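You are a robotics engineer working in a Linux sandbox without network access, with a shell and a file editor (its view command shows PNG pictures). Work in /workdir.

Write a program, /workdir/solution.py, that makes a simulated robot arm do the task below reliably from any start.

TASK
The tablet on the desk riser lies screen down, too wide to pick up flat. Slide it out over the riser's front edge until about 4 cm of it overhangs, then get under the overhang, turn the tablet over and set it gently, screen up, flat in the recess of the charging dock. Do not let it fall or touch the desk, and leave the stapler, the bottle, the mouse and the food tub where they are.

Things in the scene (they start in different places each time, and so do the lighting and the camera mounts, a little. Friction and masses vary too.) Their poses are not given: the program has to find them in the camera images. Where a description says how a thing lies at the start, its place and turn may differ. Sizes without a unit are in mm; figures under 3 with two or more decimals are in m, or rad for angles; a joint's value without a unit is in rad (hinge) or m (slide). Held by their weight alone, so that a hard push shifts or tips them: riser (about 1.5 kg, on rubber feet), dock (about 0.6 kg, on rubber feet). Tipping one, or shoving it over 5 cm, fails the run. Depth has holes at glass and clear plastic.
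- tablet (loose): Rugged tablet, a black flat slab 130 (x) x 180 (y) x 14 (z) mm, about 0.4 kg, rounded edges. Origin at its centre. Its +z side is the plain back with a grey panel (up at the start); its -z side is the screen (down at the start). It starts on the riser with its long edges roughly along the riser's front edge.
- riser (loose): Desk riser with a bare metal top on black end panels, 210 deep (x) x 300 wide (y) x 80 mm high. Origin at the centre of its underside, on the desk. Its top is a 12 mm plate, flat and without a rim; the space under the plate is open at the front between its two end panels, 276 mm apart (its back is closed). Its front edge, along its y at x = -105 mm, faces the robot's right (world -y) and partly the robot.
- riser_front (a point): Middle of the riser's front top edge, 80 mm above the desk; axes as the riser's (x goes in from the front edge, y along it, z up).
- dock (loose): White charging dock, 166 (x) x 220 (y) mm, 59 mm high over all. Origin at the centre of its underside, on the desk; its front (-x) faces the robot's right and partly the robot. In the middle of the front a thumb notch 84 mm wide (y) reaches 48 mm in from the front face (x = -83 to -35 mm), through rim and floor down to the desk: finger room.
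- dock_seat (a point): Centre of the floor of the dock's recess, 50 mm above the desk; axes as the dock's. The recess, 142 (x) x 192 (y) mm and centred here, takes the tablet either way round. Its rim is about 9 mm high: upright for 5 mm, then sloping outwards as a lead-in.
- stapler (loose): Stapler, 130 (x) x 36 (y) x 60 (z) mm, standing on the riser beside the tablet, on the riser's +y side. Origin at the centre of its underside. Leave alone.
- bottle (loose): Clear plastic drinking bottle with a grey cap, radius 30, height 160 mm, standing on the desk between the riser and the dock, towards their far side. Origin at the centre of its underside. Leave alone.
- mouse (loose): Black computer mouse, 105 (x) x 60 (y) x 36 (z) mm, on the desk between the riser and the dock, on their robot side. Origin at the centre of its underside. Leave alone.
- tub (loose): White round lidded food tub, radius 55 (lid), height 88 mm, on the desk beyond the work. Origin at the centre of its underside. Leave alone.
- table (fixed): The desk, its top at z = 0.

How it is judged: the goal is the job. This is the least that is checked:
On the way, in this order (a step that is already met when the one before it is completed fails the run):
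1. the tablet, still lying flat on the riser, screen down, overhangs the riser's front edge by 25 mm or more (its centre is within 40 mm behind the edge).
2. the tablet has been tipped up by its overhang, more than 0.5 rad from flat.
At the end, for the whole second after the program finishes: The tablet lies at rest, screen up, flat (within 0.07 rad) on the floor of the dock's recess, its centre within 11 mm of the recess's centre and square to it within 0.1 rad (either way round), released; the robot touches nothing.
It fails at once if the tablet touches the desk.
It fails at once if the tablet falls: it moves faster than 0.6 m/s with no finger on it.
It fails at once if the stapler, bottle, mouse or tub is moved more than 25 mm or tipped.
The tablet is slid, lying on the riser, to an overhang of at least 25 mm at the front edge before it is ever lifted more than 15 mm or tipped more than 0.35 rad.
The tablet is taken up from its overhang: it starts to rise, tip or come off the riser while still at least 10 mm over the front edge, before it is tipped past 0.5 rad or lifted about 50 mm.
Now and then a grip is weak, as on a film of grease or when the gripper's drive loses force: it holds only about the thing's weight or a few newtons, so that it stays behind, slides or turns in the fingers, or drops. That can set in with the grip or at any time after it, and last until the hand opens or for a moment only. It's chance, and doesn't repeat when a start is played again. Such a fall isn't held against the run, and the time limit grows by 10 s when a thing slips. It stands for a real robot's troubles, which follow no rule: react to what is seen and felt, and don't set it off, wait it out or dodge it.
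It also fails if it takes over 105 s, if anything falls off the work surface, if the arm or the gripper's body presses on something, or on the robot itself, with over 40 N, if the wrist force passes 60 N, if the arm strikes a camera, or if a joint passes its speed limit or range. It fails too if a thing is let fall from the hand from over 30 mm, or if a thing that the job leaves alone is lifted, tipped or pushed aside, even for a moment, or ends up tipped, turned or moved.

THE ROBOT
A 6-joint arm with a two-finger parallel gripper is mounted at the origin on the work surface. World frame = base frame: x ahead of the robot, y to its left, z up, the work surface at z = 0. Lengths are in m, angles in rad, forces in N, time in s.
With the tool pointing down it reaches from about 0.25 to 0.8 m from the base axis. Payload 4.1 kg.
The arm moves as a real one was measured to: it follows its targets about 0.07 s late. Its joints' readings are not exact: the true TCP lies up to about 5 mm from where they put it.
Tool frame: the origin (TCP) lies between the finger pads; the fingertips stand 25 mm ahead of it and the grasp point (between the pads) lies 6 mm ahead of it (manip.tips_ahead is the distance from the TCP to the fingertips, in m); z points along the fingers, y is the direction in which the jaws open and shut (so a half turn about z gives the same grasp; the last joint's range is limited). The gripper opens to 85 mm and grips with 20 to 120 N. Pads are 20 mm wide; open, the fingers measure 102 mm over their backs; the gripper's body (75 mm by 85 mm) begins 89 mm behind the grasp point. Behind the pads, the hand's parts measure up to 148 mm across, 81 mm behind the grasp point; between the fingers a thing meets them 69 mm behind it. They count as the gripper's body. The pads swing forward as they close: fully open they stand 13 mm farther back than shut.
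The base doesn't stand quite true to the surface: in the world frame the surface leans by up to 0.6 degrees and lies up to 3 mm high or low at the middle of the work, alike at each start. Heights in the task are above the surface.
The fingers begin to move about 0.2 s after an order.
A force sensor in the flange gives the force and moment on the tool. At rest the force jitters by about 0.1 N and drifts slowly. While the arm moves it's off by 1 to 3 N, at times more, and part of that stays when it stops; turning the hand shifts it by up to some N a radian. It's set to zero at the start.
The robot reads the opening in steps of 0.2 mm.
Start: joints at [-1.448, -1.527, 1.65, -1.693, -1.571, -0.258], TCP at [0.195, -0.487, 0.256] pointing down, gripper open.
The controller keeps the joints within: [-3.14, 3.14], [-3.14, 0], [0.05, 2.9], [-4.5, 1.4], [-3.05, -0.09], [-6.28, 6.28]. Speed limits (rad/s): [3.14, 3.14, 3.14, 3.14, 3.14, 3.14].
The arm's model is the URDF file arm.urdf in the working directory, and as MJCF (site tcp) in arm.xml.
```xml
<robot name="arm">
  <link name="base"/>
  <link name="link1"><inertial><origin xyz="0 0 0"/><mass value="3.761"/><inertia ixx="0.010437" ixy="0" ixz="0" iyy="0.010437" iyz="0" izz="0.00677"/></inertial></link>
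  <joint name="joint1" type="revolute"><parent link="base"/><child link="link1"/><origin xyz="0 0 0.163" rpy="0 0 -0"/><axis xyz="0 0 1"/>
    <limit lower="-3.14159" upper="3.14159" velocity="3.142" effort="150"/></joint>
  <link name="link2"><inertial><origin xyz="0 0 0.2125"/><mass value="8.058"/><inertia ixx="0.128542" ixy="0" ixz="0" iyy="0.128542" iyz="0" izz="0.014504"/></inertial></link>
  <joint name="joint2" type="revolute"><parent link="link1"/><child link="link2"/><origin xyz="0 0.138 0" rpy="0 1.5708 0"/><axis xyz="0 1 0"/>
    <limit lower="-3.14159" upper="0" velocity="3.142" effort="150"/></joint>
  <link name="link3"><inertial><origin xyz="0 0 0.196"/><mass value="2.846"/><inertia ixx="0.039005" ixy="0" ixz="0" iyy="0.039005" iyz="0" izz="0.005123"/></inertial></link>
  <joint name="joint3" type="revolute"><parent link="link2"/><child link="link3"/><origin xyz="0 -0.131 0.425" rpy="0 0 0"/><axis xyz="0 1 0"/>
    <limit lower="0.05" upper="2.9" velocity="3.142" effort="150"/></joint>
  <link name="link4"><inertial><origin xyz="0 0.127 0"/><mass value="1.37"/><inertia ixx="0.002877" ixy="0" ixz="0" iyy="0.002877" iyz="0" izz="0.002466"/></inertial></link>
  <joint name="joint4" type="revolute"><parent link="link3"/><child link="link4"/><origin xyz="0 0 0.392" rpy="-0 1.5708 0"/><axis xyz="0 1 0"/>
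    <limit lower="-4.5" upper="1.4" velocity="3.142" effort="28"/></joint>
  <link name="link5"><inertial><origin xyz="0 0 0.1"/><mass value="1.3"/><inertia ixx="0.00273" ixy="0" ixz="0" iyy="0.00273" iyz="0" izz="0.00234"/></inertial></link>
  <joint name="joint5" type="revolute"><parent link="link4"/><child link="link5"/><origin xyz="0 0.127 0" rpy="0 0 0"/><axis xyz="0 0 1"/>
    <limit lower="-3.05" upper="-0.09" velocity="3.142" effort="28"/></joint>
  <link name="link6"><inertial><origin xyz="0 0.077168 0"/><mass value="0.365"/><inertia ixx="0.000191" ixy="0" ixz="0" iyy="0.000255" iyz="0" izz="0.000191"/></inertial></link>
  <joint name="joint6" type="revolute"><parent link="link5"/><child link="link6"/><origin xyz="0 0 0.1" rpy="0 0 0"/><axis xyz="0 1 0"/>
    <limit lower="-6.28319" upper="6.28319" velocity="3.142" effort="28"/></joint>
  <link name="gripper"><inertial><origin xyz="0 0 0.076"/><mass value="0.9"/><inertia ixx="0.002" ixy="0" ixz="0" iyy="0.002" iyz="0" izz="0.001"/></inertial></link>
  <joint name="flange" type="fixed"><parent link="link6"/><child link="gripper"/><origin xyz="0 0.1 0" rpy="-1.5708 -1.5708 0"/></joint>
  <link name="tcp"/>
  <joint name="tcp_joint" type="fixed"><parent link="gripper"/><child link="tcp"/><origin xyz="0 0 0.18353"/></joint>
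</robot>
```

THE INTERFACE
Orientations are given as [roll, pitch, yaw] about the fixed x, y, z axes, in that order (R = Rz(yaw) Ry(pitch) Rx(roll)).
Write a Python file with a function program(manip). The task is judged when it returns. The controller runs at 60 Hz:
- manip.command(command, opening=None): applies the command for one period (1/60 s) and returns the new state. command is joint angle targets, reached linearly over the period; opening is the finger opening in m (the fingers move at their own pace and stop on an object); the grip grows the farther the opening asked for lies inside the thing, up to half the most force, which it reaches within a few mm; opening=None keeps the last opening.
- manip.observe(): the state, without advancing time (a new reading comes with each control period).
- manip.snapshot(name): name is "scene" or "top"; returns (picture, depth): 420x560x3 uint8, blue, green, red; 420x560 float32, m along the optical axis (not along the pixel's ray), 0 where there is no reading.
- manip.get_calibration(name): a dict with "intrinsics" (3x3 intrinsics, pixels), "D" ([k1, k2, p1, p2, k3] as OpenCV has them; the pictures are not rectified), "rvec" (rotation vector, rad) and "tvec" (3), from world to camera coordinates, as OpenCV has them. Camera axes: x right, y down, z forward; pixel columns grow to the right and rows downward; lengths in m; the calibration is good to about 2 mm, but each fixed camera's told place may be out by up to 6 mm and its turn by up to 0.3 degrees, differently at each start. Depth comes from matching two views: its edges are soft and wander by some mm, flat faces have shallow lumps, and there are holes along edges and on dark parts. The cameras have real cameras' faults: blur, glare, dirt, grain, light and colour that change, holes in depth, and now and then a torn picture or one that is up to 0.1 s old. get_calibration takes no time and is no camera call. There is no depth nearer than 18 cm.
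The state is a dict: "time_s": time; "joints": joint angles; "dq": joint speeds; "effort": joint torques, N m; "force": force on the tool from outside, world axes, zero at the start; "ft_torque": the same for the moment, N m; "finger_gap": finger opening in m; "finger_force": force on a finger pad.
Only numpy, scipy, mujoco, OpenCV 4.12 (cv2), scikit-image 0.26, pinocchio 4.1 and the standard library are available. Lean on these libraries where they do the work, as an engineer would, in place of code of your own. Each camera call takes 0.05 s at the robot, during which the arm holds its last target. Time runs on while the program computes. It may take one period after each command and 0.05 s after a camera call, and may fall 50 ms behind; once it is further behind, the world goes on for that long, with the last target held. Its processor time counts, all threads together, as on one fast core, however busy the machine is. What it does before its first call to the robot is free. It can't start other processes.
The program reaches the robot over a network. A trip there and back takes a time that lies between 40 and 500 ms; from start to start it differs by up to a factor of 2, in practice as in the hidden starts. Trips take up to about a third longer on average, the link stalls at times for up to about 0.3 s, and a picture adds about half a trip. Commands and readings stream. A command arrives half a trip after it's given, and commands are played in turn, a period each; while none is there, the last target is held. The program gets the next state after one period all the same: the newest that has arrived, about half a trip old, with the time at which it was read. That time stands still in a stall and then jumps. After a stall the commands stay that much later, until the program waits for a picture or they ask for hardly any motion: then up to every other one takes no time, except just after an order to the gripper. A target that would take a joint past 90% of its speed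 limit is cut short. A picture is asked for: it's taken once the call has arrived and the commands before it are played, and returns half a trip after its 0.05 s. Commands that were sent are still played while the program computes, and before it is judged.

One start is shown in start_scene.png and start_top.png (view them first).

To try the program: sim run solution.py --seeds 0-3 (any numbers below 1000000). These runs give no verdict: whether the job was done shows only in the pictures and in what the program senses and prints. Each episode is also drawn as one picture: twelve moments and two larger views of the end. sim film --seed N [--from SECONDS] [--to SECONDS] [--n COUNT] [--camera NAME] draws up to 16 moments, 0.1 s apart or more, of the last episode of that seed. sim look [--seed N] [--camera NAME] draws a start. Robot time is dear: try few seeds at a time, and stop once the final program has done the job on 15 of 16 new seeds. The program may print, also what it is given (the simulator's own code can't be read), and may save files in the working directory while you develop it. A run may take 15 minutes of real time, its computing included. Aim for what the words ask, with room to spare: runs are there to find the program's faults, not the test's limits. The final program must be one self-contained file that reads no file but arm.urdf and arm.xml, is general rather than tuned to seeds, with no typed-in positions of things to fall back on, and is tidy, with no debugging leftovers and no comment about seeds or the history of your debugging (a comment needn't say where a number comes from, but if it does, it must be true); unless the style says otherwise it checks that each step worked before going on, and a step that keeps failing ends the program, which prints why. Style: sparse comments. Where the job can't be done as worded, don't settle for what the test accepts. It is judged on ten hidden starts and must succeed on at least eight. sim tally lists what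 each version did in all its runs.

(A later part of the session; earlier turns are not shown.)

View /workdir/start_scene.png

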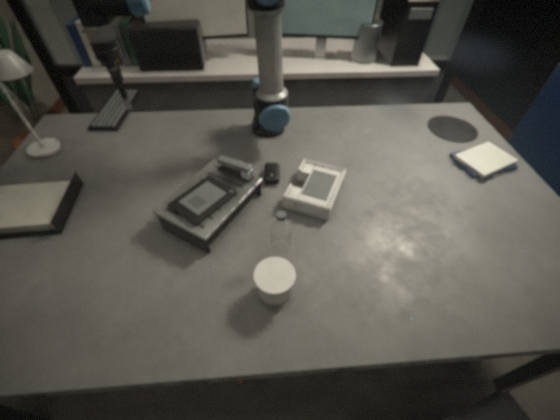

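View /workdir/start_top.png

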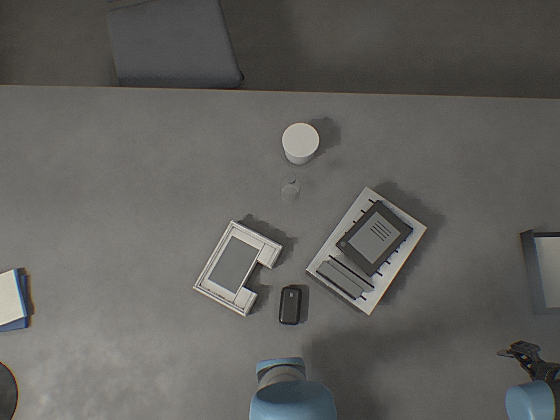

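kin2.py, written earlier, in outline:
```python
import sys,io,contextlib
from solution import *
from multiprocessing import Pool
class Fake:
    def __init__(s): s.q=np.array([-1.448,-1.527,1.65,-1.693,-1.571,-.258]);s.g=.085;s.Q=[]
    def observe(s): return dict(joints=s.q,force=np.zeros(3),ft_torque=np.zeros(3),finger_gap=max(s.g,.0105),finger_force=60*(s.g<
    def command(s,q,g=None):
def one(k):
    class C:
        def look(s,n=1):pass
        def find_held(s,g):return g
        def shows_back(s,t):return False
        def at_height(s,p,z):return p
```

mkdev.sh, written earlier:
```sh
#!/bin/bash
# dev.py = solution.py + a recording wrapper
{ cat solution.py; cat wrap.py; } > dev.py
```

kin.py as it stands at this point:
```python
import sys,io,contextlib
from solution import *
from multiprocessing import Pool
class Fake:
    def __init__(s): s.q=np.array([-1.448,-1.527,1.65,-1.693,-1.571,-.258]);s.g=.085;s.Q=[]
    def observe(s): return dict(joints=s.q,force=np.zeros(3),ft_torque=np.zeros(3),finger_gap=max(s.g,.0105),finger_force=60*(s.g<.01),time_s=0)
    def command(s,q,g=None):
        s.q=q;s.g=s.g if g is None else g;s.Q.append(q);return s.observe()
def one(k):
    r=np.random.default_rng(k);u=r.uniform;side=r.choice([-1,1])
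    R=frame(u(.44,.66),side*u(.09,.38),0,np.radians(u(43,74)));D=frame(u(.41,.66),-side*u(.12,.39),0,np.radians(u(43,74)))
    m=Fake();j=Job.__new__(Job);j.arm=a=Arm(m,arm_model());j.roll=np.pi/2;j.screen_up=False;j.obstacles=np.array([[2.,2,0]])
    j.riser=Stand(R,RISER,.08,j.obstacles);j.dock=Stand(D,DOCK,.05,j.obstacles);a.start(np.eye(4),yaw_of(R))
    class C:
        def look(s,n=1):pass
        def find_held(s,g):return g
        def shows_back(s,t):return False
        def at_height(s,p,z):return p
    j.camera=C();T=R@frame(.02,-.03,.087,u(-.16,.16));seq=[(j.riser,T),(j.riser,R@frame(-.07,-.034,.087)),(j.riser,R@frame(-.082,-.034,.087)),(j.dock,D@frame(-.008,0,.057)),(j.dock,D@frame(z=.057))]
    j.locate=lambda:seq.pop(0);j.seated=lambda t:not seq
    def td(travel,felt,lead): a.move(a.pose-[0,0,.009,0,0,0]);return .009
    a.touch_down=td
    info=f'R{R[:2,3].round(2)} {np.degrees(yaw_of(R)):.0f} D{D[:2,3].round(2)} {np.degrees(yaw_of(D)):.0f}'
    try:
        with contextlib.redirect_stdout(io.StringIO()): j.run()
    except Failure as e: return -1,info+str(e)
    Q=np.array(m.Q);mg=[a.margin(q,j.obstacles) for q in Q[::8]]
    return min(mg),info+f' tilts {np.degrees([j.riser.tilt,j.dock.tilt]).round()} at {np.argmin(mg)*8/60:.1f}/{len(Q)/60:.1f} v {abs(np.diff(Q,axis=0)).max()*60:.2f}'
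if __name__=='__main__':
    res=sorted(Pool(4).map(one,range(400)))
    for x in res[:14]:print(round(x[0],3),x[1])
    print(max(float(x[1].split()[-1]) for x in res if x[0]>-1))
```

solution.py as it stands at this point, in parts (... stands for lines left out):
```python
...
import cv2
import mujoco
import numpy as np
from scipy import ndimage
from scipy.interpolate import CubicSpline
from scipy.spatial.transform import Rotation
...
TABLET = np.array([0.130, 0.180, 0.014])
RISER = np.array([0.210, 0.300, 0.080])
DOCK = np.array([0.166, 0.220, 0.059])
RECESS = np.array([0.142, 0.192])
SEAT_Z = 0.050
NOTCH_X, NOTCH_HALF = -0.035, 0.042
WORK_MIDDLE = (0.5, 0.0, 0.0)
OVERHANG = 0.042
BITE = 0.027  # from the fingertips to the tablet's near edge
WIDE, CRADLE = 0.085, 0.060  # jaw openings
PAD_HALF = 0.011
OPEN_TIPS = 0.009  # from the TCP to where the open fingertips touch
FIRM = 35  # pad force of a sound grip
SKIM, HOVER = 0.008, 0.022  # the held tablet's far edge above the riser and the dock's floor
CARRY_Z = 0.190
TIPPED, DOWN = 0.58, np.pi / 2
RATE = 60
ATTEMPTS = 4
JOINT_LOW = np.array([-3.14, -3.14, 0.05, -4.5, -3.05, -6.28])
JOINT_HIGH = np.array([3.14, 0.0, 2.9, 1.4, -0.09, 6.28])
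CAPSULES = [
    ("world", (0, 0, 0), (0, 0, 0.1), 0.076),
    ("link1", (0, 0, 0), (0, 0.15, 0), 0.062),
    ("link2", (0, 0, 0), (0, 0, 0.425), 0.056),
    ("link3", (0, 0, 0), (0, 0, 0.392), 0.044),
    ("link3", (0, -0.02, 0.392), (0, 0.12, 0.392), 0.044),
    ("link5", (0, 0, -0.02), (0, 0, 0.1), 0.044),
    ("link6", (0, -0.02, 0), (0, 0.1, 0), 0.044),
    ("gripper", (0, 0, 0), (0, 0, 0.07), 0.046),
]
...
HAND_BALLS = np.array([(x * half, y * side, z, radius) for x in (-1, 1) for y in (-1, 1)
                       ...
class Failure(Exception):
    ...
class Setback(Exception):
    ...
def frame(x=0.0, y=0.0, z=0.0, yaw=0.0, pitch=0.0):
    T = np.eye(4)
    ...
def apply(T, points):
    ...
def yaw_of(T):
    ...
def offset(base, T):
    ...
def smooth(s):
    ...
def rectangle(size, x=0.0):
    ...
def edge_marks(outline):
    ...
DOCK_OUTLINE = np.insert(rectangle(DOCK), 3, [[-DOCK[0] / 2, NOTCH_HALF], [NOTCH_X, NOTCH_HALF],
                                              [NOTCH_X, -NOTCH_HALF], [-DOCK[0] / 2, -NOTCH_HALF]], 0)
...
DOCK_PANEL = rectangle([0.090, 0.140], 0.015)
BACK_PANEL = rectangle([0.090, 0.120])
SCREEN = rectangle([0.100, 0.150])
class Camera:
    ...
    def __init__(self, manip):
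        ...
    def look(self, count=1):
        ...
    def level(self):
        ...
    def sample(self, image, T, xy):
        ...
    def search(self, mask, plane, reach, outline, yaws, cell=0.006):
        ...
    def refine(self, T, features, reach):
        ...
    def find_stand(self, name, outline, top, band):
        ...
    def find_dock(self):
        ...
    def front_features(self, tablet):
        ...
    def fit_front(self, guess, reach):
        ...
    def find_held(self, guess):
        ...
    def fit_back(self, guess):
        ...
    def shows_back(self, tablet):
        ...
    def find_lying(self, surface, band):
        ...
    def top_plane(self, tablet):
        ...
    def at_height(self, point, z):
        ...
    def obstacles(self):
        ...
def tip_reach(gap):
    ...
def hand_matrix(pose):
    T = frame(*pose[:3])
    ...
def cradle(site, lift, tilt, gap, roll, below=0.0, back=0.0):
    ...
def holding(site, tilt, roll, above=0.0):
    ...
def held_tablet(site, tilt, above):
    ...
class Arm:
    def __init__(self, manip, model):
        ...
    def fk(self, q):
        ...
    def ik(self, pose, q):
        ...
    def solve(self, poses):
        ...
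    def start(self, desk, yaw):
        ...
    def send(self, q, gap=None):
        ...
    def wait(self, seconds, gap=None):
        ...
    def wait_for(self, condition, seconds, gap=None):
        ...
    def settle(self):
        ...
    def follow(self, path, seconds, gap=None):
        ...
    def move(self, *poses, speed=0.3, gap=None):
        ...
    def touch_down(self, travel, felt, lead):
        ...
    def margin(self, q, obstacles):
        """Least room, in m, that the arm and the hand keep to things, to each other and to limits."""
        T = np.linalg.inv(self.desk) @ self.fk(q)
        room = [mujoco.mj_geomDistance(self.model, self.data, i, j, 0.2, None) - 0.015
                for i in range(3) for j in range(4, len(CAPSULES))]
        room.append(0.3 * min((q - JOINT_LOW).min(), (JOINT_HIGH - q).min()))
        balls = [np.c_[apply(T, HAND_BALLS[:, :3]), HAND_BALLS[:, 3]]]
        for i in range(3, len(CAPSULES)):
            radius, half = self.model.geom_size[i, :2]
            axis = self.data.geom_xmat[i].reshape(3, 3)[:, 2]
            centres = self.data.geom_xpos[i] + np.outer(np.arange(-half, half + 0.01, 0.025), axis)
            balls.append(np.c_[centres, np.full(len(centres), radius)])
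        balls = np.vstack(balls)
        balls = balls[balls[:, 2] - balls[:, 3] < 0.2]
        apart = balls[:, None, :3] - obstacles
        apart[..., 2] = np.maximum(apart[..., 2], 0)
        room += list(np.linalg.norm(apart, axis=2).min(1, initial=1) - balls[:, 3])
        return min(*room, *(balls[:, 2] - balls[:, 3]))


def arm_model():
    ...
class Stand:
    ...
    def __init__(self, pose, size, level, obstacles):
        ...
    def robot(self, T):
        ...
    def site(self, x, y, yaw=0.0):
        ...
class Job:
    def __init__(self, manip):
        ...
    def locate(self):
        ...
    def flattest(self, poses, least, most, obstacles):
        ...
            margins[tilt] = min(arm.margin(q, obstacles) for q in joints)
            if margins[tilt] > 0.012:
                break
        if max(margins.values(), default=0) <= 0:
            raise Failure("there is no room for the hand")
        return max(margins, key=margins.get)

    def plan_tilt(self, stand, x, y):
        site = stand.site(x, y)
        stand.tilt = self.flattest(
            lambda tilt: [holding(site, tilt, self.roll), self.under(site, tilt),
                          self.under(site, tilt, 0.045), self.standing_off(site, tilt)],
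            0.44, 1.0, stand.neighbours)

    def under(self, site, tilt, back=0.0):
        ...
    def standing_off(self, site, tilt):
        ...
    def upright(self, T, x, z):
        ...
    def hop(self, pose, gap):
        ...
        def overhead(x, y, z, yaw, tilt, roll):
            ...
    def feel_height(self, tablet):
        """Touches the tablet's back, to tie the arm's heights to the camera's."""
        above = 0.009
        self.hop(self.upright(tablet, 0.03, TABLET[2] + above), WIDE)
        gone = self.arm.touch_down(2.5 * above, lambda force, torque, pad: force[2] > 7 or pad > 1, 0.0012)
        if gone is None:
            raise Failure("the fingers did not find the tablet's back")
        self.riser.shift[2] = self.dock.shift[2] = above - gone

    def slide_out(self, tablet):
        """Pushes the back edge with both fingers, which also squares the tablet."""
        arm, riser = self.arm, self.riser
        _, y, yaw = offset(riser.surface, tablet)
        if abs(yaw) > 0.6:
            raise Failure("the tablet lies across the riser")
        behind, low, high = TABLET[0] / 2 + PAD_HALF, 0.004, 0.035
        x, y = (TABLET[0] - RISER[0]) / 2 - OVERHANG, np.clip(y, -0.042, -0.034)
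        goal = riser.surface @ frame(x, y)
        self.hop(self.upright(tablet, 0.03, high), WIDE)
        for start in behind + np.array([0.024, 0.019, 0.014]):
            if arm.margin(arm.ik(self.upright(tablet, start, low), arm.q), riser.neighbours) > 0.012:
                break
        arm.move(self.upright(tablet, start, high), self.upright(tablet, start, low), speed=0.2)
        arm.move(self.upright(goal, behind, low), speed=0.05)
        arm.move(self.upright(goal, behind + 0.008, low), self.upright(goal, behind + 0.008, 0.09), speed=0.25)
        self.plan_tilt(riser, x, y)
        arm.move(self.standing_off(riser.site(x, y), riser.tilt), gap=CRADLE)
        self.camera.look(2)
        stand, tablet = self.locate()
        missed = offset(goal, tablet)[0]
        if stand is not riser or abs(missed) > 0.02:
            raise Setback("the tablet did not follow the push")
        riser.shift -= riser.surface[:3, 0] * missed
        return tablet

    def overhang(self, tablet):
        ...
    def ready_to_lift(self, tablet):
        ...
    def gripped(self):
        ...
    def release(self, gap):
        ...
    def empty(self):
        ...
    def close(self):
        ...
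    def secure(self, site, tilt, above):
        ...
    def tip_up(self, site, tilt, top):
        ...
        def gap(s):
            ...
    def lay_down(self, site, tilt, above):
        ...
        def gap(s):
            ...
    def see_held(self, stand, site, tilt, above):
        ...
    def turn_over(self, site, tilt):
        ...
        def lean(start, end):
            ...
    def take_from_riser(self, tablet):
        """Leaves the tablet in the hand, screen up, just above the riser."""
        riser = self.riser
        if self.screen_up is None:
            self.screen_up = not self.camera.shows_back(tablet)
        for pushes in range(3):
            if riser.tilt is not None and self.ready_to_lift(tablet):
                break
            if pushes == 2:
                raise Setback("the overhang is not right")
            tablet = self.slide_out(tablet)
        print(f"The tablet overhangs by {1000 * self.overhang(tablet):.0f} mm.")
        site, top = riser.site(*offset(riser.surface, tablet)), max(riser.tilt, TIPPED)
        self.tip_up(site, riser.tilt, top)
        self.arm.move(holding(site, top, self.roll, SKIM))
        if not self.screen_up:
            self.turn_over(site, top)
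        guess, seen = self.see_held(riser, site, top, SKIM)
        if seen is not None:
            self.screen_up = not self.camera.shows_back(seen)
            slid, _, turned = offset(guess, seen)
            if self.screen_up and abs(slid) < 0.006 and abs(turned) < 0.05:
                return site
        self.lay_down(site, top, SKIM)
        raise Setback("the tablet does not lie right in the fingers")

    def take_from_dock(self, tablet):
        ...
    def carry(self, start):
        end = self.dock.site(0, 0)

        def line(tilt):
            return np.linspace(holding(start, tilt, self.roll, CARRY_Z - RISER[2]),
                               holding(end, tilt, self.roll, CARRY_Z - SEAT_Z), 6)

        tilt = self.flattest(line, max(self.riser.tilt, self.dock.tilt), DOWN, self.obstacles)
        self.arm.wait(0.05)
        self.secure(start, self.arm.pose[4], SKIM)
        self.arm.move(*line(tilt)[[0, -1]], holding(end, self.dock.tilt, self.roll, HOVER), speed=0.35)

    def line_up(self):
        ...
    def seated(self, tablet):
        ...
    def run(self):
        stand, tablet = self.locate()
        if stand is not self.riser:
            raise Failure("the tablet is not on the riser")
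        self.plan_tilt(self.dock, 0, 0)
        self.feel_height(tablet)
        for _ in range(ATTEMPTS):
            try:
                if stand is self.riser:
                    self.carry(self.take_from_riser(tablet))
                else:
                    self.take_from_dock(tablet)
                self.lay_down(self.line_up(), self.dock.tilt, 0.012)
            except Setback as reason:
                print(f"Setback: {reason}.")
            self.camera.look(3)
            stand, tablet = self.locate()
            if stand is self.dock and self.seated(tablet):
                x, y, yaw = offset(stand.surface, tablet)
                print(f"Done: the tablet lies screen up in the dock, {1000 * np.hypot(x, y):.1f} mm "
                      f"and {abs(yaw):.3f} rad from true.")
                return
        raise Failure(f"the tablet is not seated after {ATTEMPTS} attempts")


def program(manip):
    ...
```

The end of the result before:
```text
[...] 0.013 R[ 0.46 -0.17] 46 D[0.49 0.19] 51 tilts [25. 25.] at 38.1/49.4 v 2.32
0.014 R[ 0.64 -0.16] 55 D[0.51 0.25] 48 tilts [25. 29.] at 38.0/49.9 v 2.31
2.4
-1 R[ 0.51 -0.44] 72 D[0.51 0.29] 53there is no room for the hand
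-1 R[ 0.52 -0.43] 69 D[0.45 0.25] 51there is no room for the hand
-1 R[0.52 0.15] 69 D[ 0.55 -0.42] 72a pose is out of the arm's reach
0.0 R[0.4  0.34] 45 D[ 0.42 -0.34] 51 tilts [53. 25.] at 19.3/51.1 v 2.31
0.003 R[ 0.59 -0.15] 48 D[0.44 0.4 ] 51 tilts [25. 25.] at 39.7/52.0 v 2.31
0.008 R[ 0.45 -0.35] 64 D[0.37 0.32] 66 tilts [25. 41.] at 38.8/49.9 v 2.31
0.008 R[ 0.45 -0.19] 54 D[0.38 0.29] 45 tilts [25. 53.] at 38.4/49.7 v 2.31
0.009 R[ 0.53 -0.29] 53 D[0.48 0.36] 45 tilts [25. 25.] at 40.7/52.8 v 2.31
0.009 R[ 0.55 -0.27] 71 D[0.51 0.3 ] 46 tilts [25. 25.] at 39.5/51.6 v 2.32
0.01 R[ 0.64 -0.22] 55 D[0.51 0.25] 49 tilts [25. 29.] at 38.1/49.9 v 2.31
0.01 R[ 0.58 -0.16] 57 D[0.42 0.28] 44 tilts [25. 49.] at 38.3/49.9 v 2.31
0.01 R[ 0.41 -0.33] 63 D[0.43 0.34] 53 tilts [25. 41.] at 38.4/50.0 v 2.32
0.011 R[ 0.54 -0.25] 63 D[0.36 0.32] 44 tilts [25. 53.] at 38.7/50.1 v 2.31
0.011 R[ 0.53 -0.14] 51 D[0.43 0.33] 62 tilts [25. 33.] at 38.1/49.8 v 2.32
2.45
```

```bash
cd /workdir; sim run solution.py --seeds 102-103 | grep -v drawn
```

```text
seed 102: ran (54.72 s, 0.86 s of it while the program computed)
  peaks (forces smoothed over 0.04 s; joint_speed as a share of its limit): {'wrist_N': 15.71, 'joint_speed': 0.73}
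  printed:
    The tablet overhangs by 42 mm.
    Done: the tablet lies screen up in the dock, 11.7 mm and 0.001 rad from true.
seed 103: ran (25.64 s, 0.43 s of it while the program computed)
  peaks (forces smoothed over 0.04 s; joint_speed as a share of its limit): {'wrist_N': 11.39, 'joint_speed': 0.73}
  printed:
    The tablet overhangs by 42 mm.
    Stopped: a pose is out of the arm's reach.
2 run
```

```bash
cd /workdir; python3 - <<'E'
s=open('solution.py').read()
def rep(a,b):
    global s
    assert s.count(a)==1,(s.count(a),a);s=s.replace(a,b)
rep('''(JOINT_HIGH - q).min()))
''','''(JOINT_HIGH - q).min()))
        room.append(0.06 * q[2] ** 2)  # a share of the reach that straightening the elbow would add
''')
rep('''    def plan_tilt(self, stand, x, y):
        site = stand.site(x, y)
''','''    def plan_tilt(self, stand, site):
''')
rep("self.plan_tilt(riser, x, y)","self.plan_tilt(riser, riser.site(x, y))")
rep("self.plan_tilt(self.dock, 0, 0)","self.plan_tilt(self.dock, self.dock.site(0, 0))")
rep('''        site, top = riser.site(*offset(riser.surface, tablet)), max(riser.tilt, TIPPED)
''','''        site = riser.site(*offset(riser.surface, tablet))
        self.plan_tilt(riser, site)
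        top = max(riser.tilt, TIPPED)
''')
rep("if riser.tilt is not None and self.ready_to_lift(tablet):","if self.ready_to_lift(tablet):")
rep('''                x, y, yaw = offset(stand.surface, tablet)
                print(f"Done: the tablet lies screen up in the dock, {1000 * np.hypot(x, y):.1f} mm "
                      f"and {abs(yaw):.3f} rad from true.")
''','''                print("Done: the tablet lies screen up in the dock.")
''')
open('solution.py','w').write(s)
for n in('kin.py','kin2.py'):
    s=open(n).read()
    s=s.replace("(j.riser,R@frame(-.082,-.034,.087))","(j.riser,R@frame(-.084,-.034,.087,u(-.025,.025)))")
    s=s.replace("def find_held(s,g):return g","n=0\n        def find_held(s,g):s.n+=1;return frame(u(-.012,.012),u(-.012,.012))@g@frame(yaw=u(-.02,.02)) if s.n==2 else g")
    s=s.replace("    for x in res[:14]","    print('riser tilts',np.unique([x[1].split('[')[-1][:2] for x in res if x[0]>-1],return_counts=True))\n    for x in res[:12]")
    open(n,'w').write(s)
E
OMP_NUM_THREADS=1 python3 kin.py;OMP_NUM_THREADS=1 python3 kin2.py; ./mkdev.sh; sim run dev.py --seeds 103; python3 pl.py
```

View /workdir/a.png

```text
riser tilts (array(['25', '29', '33', '37', '41', '45', '49', '53'], dtype='<U2'), array([353,  10,   6,   5,  17,   2,   3,   2]))
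-1 R[ 0.63 -0.37] 72 D[0.54 0.28] 52there is no room for the hand
-1 R[ 0.64 -0.36] 70 D[0.46 0.28] 51there is no room for the hand
-0.001 R[ 0.45 -0.37] 59 D[0.44 0.34] 55 tilts [25. 37.] at 38.5/50.1 v 2.31
0.001 R[ 0.57 -0.12] 57 D[0.45 0.32] 43 tilts [25. 41.] at 38.3/50.0 v 2.31
0.001 R[ 0.66 -0.38] 57 D[0.45 0.21] 50 tilts [53. 41.] at 39.3/50.5 v 2.32
0.002 R[ 0.56 -0.21] 63 D[0.43 0.39] 43 tilts [25. 37.] at 38.8/50.8 v 2.31
0.004 R[ 0.55 -0.26] 44 D[0.45 0.37] 45 tilts [25. 33.] at 38.8/50.9 v 2.32
0.005 R[0.57 0.14] 70 D[ 0.65 -0.33] 70 tilts [25. 29.] at 37.9/50.1 v 2.31
0.006 R[ 0.49 -0.38] 68 D[0.45 0.21] 46 tilts [45. 45.] at 38.5/49.7 v 2.31
0.006 R[ 0.54 -0.24] 73 D[0.45 0.32] 44 tilts [25. 41.] at 38.4/50.1 v 2.31
0.007 R[ 0.52 -0.25] 44 D[0.55 0.19] 43 tilts [25. 25.] at 38.3/50.2 v 2.34
0.008 R[0.59 0.15] 60 D[ 0.64 -0.33] 69 tilts [25. 25.] at 38.0/50.1 v 2.31
2.4
riser tilts (array(['25', '29', '33', '37', '41', '45', '49', '53'], dtype='<U2'), array([343,   9,   8,   7,   8,   4,  10,   9]))
-1 R[ 0.51 -0.44] 72 D[0.51 0.29] 53there is no room for the hand
-1 R[ 0.52 -0.43] 69 D[0.45 0.25] 51there is no room for the hand
-0.011 R[ 0.59 -0.15] 48 D[0.44 0.4 ] 51 tilts [25. 25.] at 39.9/52.0 v 2.31
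0.001 R[ 0.64 -0.22] 55 D[0.51 0.25] 49 tilts [25. 29.] at 38.3/50.0 v 2.31
0.001 R[0.4  0.34] 45 D[ 0.42 -0.34] 51 tilts [53. 25.] at 19.3/51.3 v 2.31
0.001 R[ 0.58 -0.16] 57 D[0.42 0.28] 44 tilts [25. 49.] at 38.7/50.0 v 2.31
0.002 R[ 0.48 -0.38] 65 D[0.46 0.4 ] 51 tilts [41. 25.] at 39.2/51.3 v 2.32
0.002 R[ 0.45 -0.35] 64 D[0.37 0.32] 66 tilts [25. 41.] at 38.8/49.9 v 2.31
0.003 R[0.43 0.27] 64 D[ 0.56 -0.39] 71 tilts [25. 29.] at 39.6/51.7 v 2.36
0.003 R[ 0.5  -0.32] 63 D[0.53 0.28] 44 tilts [25. 25.] at 39.5/51.7 v 2.36
0.003 R[ 0.5  -0.26] 72 D[0.42 0.29] 45 tilts [25. 49.] at 38.5/50.0 v 2.31
0.005 R[ 0.61 -0.27] 50 D[0.42 0.34] 45 tilts [25. 45.] at 38.8/50.4 v 2.31
2.45
seed 103: ran (56.16 s, 1.62 s of it while the program computed)
  peaks (forces smoothed over 0.04 s; joint_speed as a share of its limit): {'wrist_N': 11.04, 'joint_speed': 0.73}
  printed:
      locate ('riser', [9.5, -32.6, -22.1], [1.0, 0.99], [0.6, -0.4, 94.5])
      flattest 25
      touch_down 10.6
      flattest 37
      locate ('riser', [-70.1, -34.7, 16.4], [0.99, 0.99], [-18.4, -11.1, 94.2])
      flattest 41
      locate ('riser', [-82.0, -35.3, 9.3], [0.99, 0.99], [-13.3, -9.1, 94.0])
    The tablet overhangs by 42 mm.
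      flattest 41
      see_held ([0.64, 0.73], [4.0, 10.1, 9.5], 't', 36.475)
      flattest 49
      see_held ([0.81, 0.89], [17.1, 9.0, 8.8], 't', 40.275)
      see_held ([0.79, 0.92], [0.8, -0.6, 7.4], 't', 41.7)
      touch_down 13.3
      locate ('dock', [-0.3, -0.4, 7.5], [0.23, 0.77], [14.5, -0.9, 64.4])
    Done: the tablet lies screen up in the dock.
    logs/1799221301368429039.pkl
seed 103 drawn, picture: /workdir/pics/film_48_103.png
1 run
```

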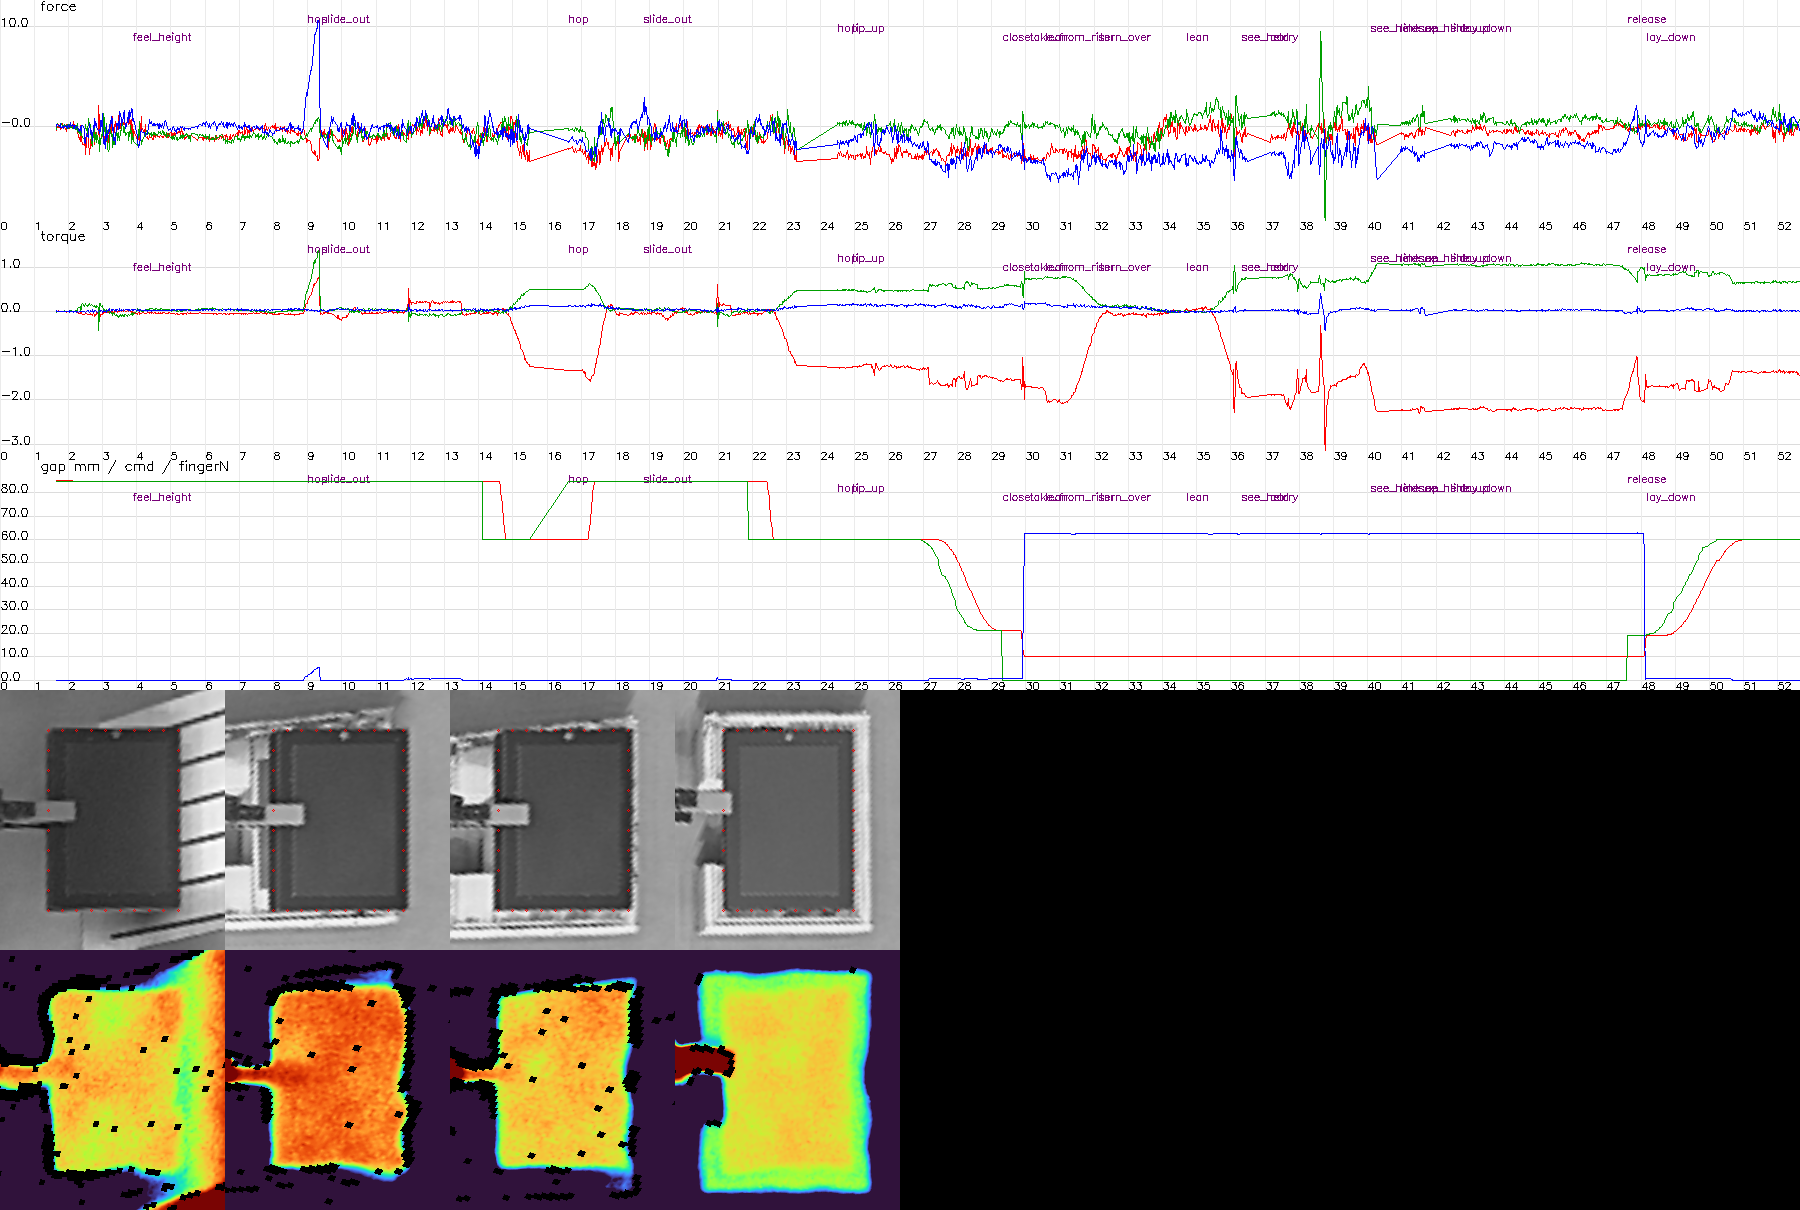

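```bash
cd /workdir; python3 - <<'E'
s=open('solution.py').read()
def rep(a,b):
    global s
    assert s.count(a)==1,(s.count(a),a);s=s.replace(a,b)
rep("0.44, 1.0, stand.neighbours)","0.44, 1.0, stand.neighbours + stand.shift)")
rep("        end = self.dock.site(0, 0)\n","        self.dock.shift = self.riser.shift.copy()\n        end = self.dock.site(0, 0)\n        self.plan_tilt(self.dock, end)\n")
rep("self.riser.shift[2] = self.dock.shift[2] = above - gone","self.riser.shift[2] = above - gone")
rep("        self.plan_tilt(self.dock, self.dock.site(0, 0))\n","")
open('solution.py','w').write(s)
E
OMP_NUM_THREADS=1 python3 kin.py | head -6;OMP_NUM_THREADS=1 python3 kin2.py | head -6; time sim run solution.py --seeds 200-207 | grep -v -e drawn -e printed
```

```text
riser tilts (array(['25', '29', '33', '37', '41', '45', '49', '53'], dtype='<U2'), array([353,  10,   6,   5,  17,   2,   3,   2]))
-1 R[ 0.63 -0.37] 72 D[0.54 0.28] 52there is no room for the hand
-1 R[ 0.64 -0.36] 70 D[0.46 0.28] 51there is no room for the hand
-0.009 R[ 0.56 -0.21] 63 D[0.43 0.39] 43 tilts [25. 37.] at 38.8/50.7 v 2.31
-0.002 R[ 0.54 -0.24] 73 D[0.45 0.32] 44 tilts [25. 41.] at 38.4/50.0 v 2.31
0.001 R[ 0.52 -0.25] 44 D[0.55 0.19] 43 tilts [25. 25.] at 38.3/50.1 v 2.32
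riser tilts (array(['25', '29', '33', '37', '41', '45', '49', '53'], dtype='<U2'), array([343,   9,   8,   7,   8,   4,  10,   9]))
-1 R[ 0.51 -0.44] 72 D[0.51 0.29] 53there is no room for the hand
-1 R[ 0.52 -0.43] 69 D[0.45 0.25] 51there is no room for the hand
-0.011 R[ 0.48 -0.38] 65 D[0.46 0.4 ] 51 tilts [41. 25.] at 39.2/51.3 v 2.32
-0.007 R[ 0.5  -0.32] 63 D[0.53 0.28] 44 tilts [25. 25.] at 39.5/51.6 v 2.31
-0.005 R[ 0.61 -0.27] 50 D[0.42 0.34] 45 tilts [25. 45.] at 38.8/50.4 v 2.31
seed 200: ran (50.38 s, 1.61 s of it while the program computed)
  peaks (forces smoothed over 0.04 s; joint_speed as a share of its limit): {'wrist_N': 9.43, 'joint_speed': 0.74}
    The tablet overhangs by 50 mm.
    Done: the tablet lies screen up in the dock.
seed 201: ran (49.03 s, 1.34 s of it while the program computed)
  peaks (forces smoothed over 0.04 s; joint_speed as a share of its limit): {'wrist_N': 10.66, 'joint_speed': 0.73}
    The tablet overhangs by 39 mm.
    Done: the tablet lies screen up in the dock.
seed 202: ran (51.43 s, 1.07 s of it while the program computed)
  peaks (forces smoothed over 0.04 s; joint_speed as a share of its limit): {'wrist_N': 11.98, 'joint_speed': 0.73}
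    The tablet overhangs by 43 mm.
    Done: the tablet lies screen up in the dock.
seed 203: ran (62.34 s, 1.33 s of it while the program computed)
  peaks (forces smoothed over 0.04 s; joint_speed as a share of its limit): {'wrist_N': 10.19, 'joint_speed': 0.73}
    The tablet overhangs by 42 mm.
    Done: the tablet lies screen up in the dock.
seed 204: ran (46.4 s, 1.52 s of it while the program computed)
  peaks (forces smoothed over 0.04 s; joint_speed as a share of its limit): {'wrist_N': 8.91, 'joint_speed': 0.74}
    The tablet overhangs by 41 mm.
    Done: the tablet lies screen up in the dock.
seed 205: ran (54.09 s, 1.3 s of it while the program computed)
  peaks (forces smoothed over 0.04 s; joint_speed as a share of its limit): {'wrist_N': 9.78, 'joint_speed': 0.73}
    The tablet overhangs by 37 mm.
    Done: the tablet lies screen up in the dock.
seed 206: ran (45.91 s, 1.23 s of it while the program computed)
  peaks (forces smoothed over 0.04 s; joint_speed as a share of its limit): {'wrist_N': 14.95, 'joint_speed': 0.73}
    The tablet overhangs by 41 mm.
    Done: the tablet lies screen up in the dock.
seed 207: ran (47.08 s, 1.12 s of it while the program computed)
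  peaks (forces smoothed over 0.04 s; joint_speed as a share of its limit): {'wrist_N': 10.76, 'joint_speed': 0.73}
    The tablet overhangs by 44 mm.
    Done: the tablet lies screen up in the dock.
8 run

real	5m16.804s
user	0m0.079s
sys	0m0.036s
```

```bash
cd /workdir; cat > k4.py <<'E'
import kin2,sys
from kin2 import *
om=Arm.margin
def mg(s,q,ob):
    r=om(s,q,ob)
    if r<-.002 and sys._getframe(1).f_code.co_name in('one','<listcomp>'):
        print(round(r,3),q.round(2),min((round(mujoco.mj_geomDistance(s.model,s.data,i,j,.2,None),3),i,j) for i in range(3) for j in range(4,8)),round(s.fk(q)[2,3],3),file=sys.stderr)
    return r
Arm.margin=mg
Pool(4).map(one,range(400))
E
OMP_NUM_THREADS=1 python3 k4.py 2>&1 | awk 'NR%4==1' | head -30
```

```text
-0.005 [-0.48 -1.36  2.82 -3.62 -0.54  0.66] (0.01, 2, 5) 0.124
-0.005 [-0.04 -1.76  2.81 -3.21 -1.03  0.91] (0.01, 2, 5) 0.095
-0.011 [-0.21 -1.26  2.84 -3.92 -0.63  0.87] (0.004, 1, 5) 0.124
```

```bash
cd /workdir; sim run solution.py --seeds 208-215 | grep -v -e drawn -e printed; sim tally; python3 - <<'E'
import cv2,glob,numpy as np
T=[]
for s in range(200,216):
    im=cv2.imread(sorted(glob.glob(f'pics/film_*_{s}.png'))[-1]);t=cv2.resize(im[675+90:675+350,130:490],None,fx=1.35,fy=1.35,interpolation=cv2.INTER_CUBIC);cv2.putText(t,str(s),(5,20),0,.6,(0,255,255));T.append(t)
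cv2.imwrite('a.png',np.vstack([np.hstack(T[i:i+4]) for i in range(0,16,4)]))
E
```

View /workdir/a.png

```text
seed 208: ran (44.6 s, 1.09 s of it while the program computed)
  peaks (forces smoothed over 0.04 s; joint_speed as a share of its limit): {'wrist_N': 13.5, 'joint_speed': 0.73}
    The tablet overhangs by 42 mm.
    Done: the tablet lies screen up in the dock.
seed 209: ran (47.58 s, 1.16 s of it while the program computed)
  peaks (forces smoothed over 0.04 s; joint_speed as a share of its limit): {'wrist_N': 12.03, 'joint_speed': 0.73}
    The tablet overhangs by 46 mm.
    Done: the tablet lies screen up in the dock.
seed 210: ran (46.01 s, 1.28 s of it while the program computed)
  peaks (forces smoothed over 0.04 s; joint_speed as a share of its limit): {'wrist_N': 12.52, 'joint_speed': 0.73}
    The tablet overhangs by 50 mm.
    Done: the tablet lies screen up in the dock.
seed 211: ran (48.59 s, 1.17 s of it while the program computed)
  peaks (forces smoothed over 0.04 s; joint_speed as a share of its limit): {'wrist_N': 11.5, 'joint_speed': 0.73}
    The tablet overhangs by 47 mm.
    Done: the tablet lies screen up in the dock.
seed 212: ran (45.69 s, 1.0 s of it while the program computed)
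  peaks (forces smoothed over 0.04 s; joint_speed as a share of its limit): {'wrist_N': 14.39, 'joint_speed': 0.73}
    The tablet overhangs by 43 mm.
    Done: the tablet lies screen up in the dock.
seed 213: ran (48.13 s, 1.42 s of it while the program computed)
  peaks (forces smoothed over 0.04 s; joint_speed as a share of its limit): {'wrist_N': 10.32, 'joint_speed': 0.73}
    The tablet overhangs by 39 mm.
    Done: the tablet lies screen up in the dock.
seed 214: ran (51.8 s, 1.36 s of it while the program computed)
  peaks (forces smoothed over 0.04 s; joint_speed as a share of its limit): {'wrist_N': 12.35, 'joint_speed': 0.73}
    The tablet overhangs by 45 mm.
    Done: the tablet lies screen up in the dock.
seed 215: ran (50.24 s, 1.0 s of it while the program computed)
  peaks (forces smoothed over 0.04 s; joint_speed as a share of its limit): {'wrist_N': 11.02, 'joint_speed': 0.73}
    The tablet overhangs by 40 mm.
    Done: the tablet lies screen up in the dock.
8 run
version 1, grab.py: 4 runs, on seeds 0-3; peak wrist force 0 N, highest fall 0 mm, largest shift of a thing to be left alone 0 mm
version 2, grab.py: 12 runs, on seeds 4-15; peak wrist force 0 N, highest fall 0 mm, largest shift of a thing to be left alone 0 mm
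version 3, dev.py: 1 runs, on seeds 0; peak wrist force 15 N, highest fall 0 mm, largest shift of a thing to be left alone 0 mm
version 4, dev.py: 4 runs, on seeds 1-4; peak wrist force 24 N, highest fall 0 mm, largest shift of a thing to be left alone 0 mm
version 5, dev.py: 8 runs, on seeds 8-15; peak wrist force 28 N, highest fall 0 mm, largest shift of a thing to be left alone 0 mm
version 6, devi.py: 6 runs, on seeds 16-21; peak wrist force 15 N, highest fall 0 mm, largest shift of a thing to be left alone 0 mm
version 7, solution.py: 8 runs, on seeds 100-107; peak wrist force 15 N, highest fall 0 mm, largest shift of a thing to be left alone 0 mm
version 8, dev.py: 2 runs, on seeds 102-103; peak wrist force 14 N, highest fall 0 mm, largest shift of a thing to be left alone 0 mm
version 9, solution.py: 2 runs, on seeds 102-103; peak wrist force 16 N, highest fall 0 mm, largest shift of a thing to be left alone 0 mm
version 10, dev.py: 1 runs, on seeds 103; peak wrist force 11 N, highest fall 0 mm, largest shift of a thing to be left alone 0 mm
version 11, solution.py as it stands: 16 runs, on seeds 200-215; peak wrist force 15 N, highest fall 0 mm, largest shift of a thing to be left alone 0 mm
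```

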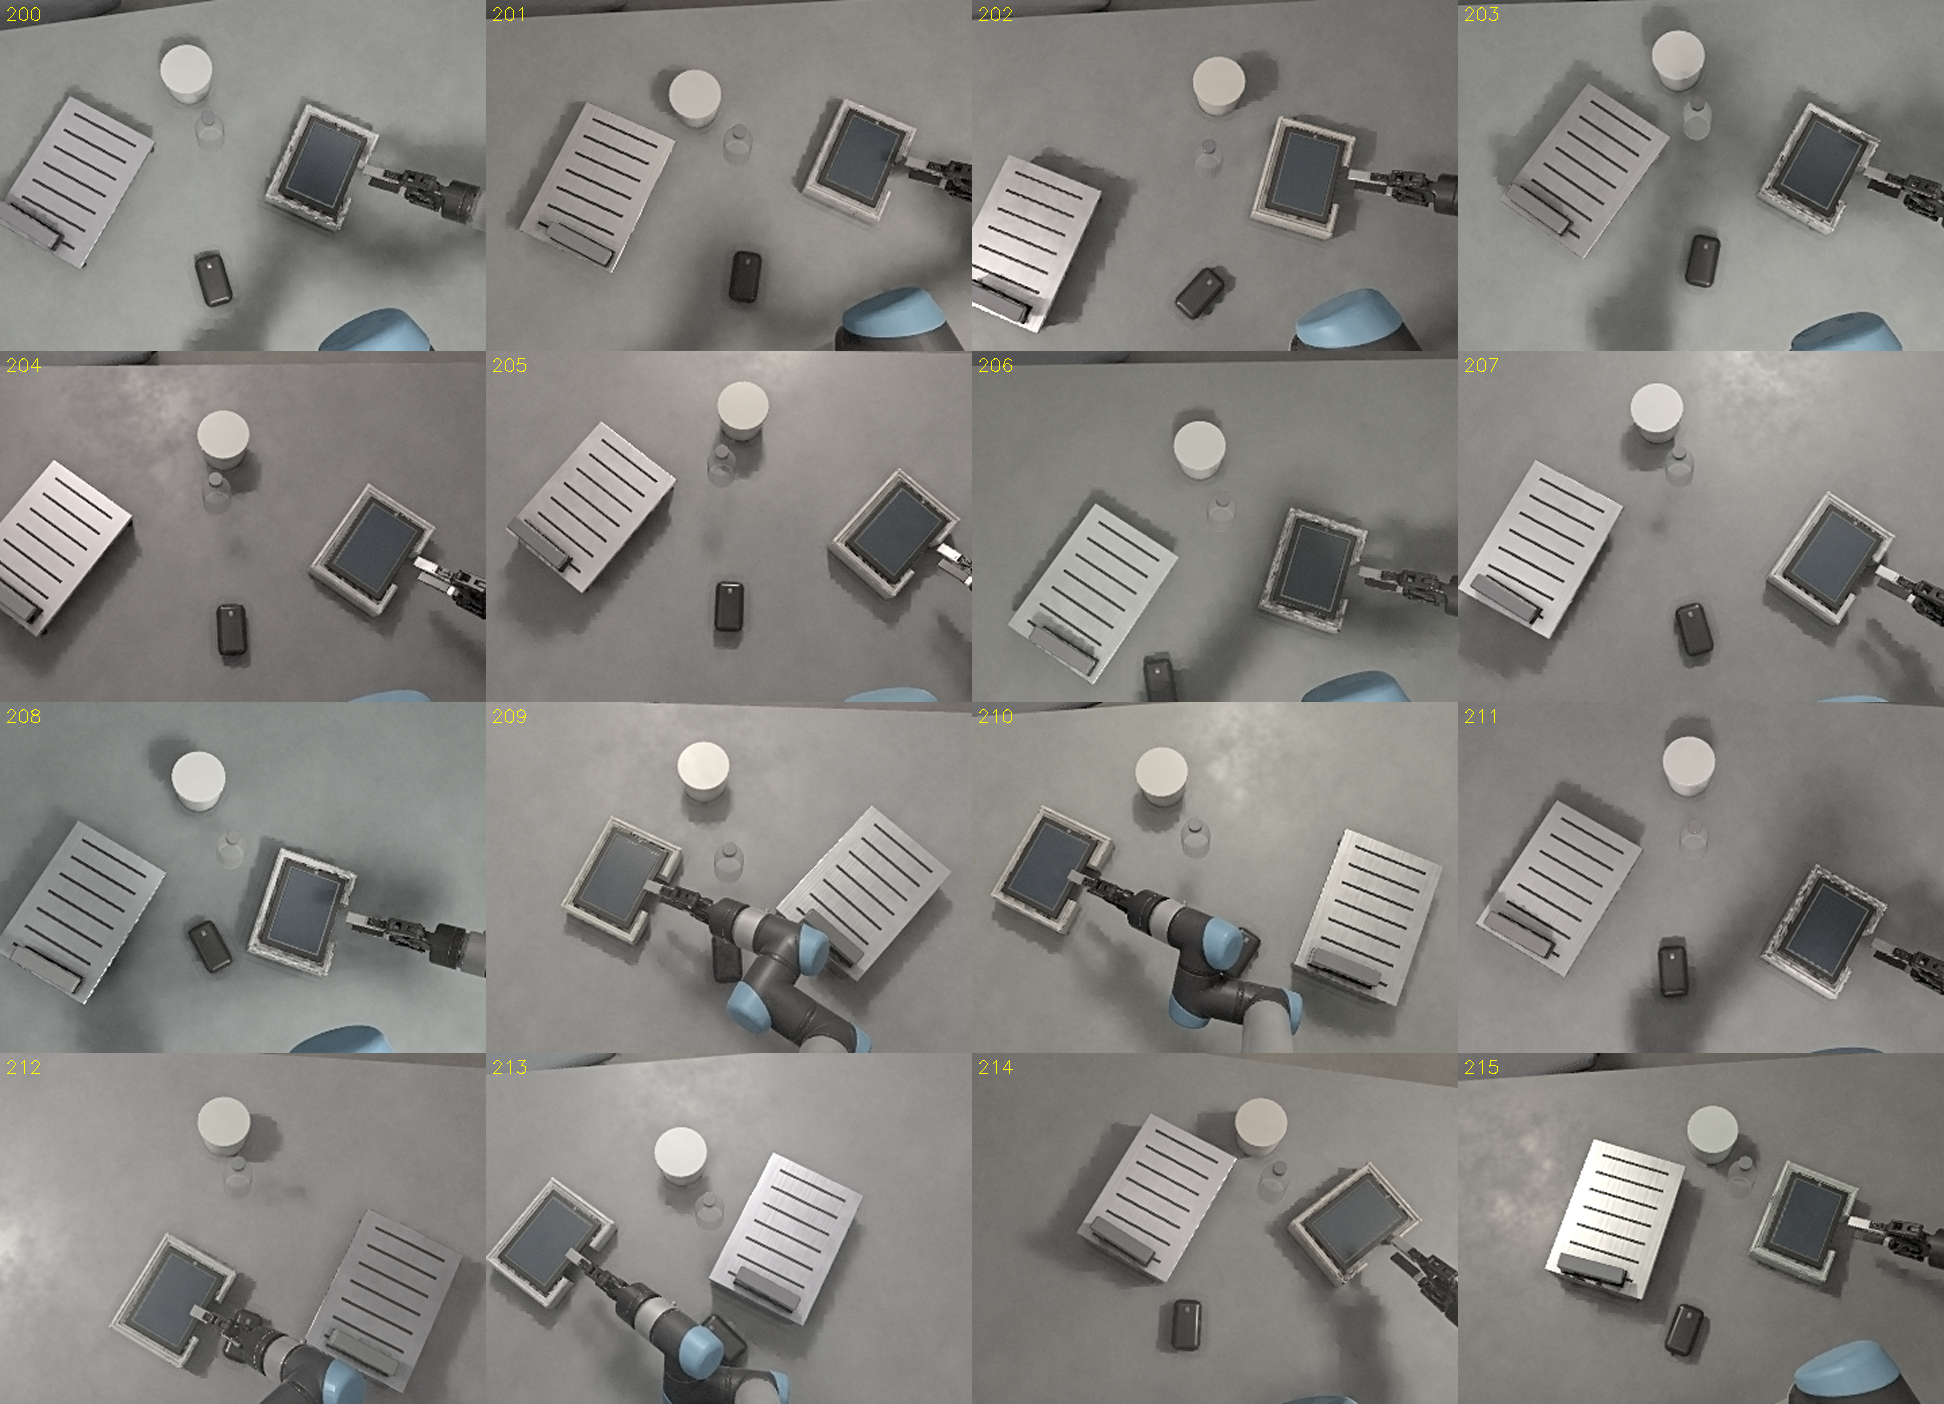

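```bash
cd /workdir; mkdir -p /tmp/dev; mv data logs *.pkl [abcd].png faults.txt mkdev.sh $(ls *.py | grep -v '^solution.py$') /tmp/dev/; rm -rf __pycache__; ls; grep -n -e 'print(' -e '#' -e 'open(' -e from_file solution.py; sim tally | tail -1
```

```text
arm.urdf
arm.xml
pics
solution.py
start_scene.png
start_top.png
26:BITE = 0.027  # from the fingertips to the tablet's near edge
27:WIDE, CRADLE = 0.085, 0.060  # jaw openings
29:OPEN_TIPS = 0.009  # from the TCP to where the open fingertips touch
30:FIRM = 35  # pad force of a sound grip
31:SKIM, HOVER = 0.008, 0.022  # the held tablet's far edge above the riser and the dock's floor
49:# The fingers and their linkage, as balls (x, y, z, radius) in the tool frame.
107:# Markings, as measured in the top camera's pictures.
272:        # Of the clear bottle only the cap has depth, so its body is added around that.
376:            # The fingers answer later than the arm, so their orders go out earlier.
431:        room.append(0.06 * q[2] ** 2)  # a share of the reach that straightening the elbow would add
447:    spec = mujoco.MjSpec.from_file("arm.xml")
485:        # The desk is known to lie closer to z = 0 than the camera's calibration can tell.
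617:            print("The grip faltered: gripping anew.")
694:        print(f"The tablet overhangs by {1000 * self.overhang(tablet):.0f} mm.")
718:        print("The tablet is not seated: taking it up again.")
784:                print(f"Setback: {reason}.")
788:                print("Done: the tablet lies screen up in the dock.")
797:        print(f"Stopped: {reason}.")
version 11, solution.py as it stands: 16 runs, on seeds 200-215; peak wrist force 15 N, highest fall 0 mm, largest shift of a thing to be left alone 0 mm
```

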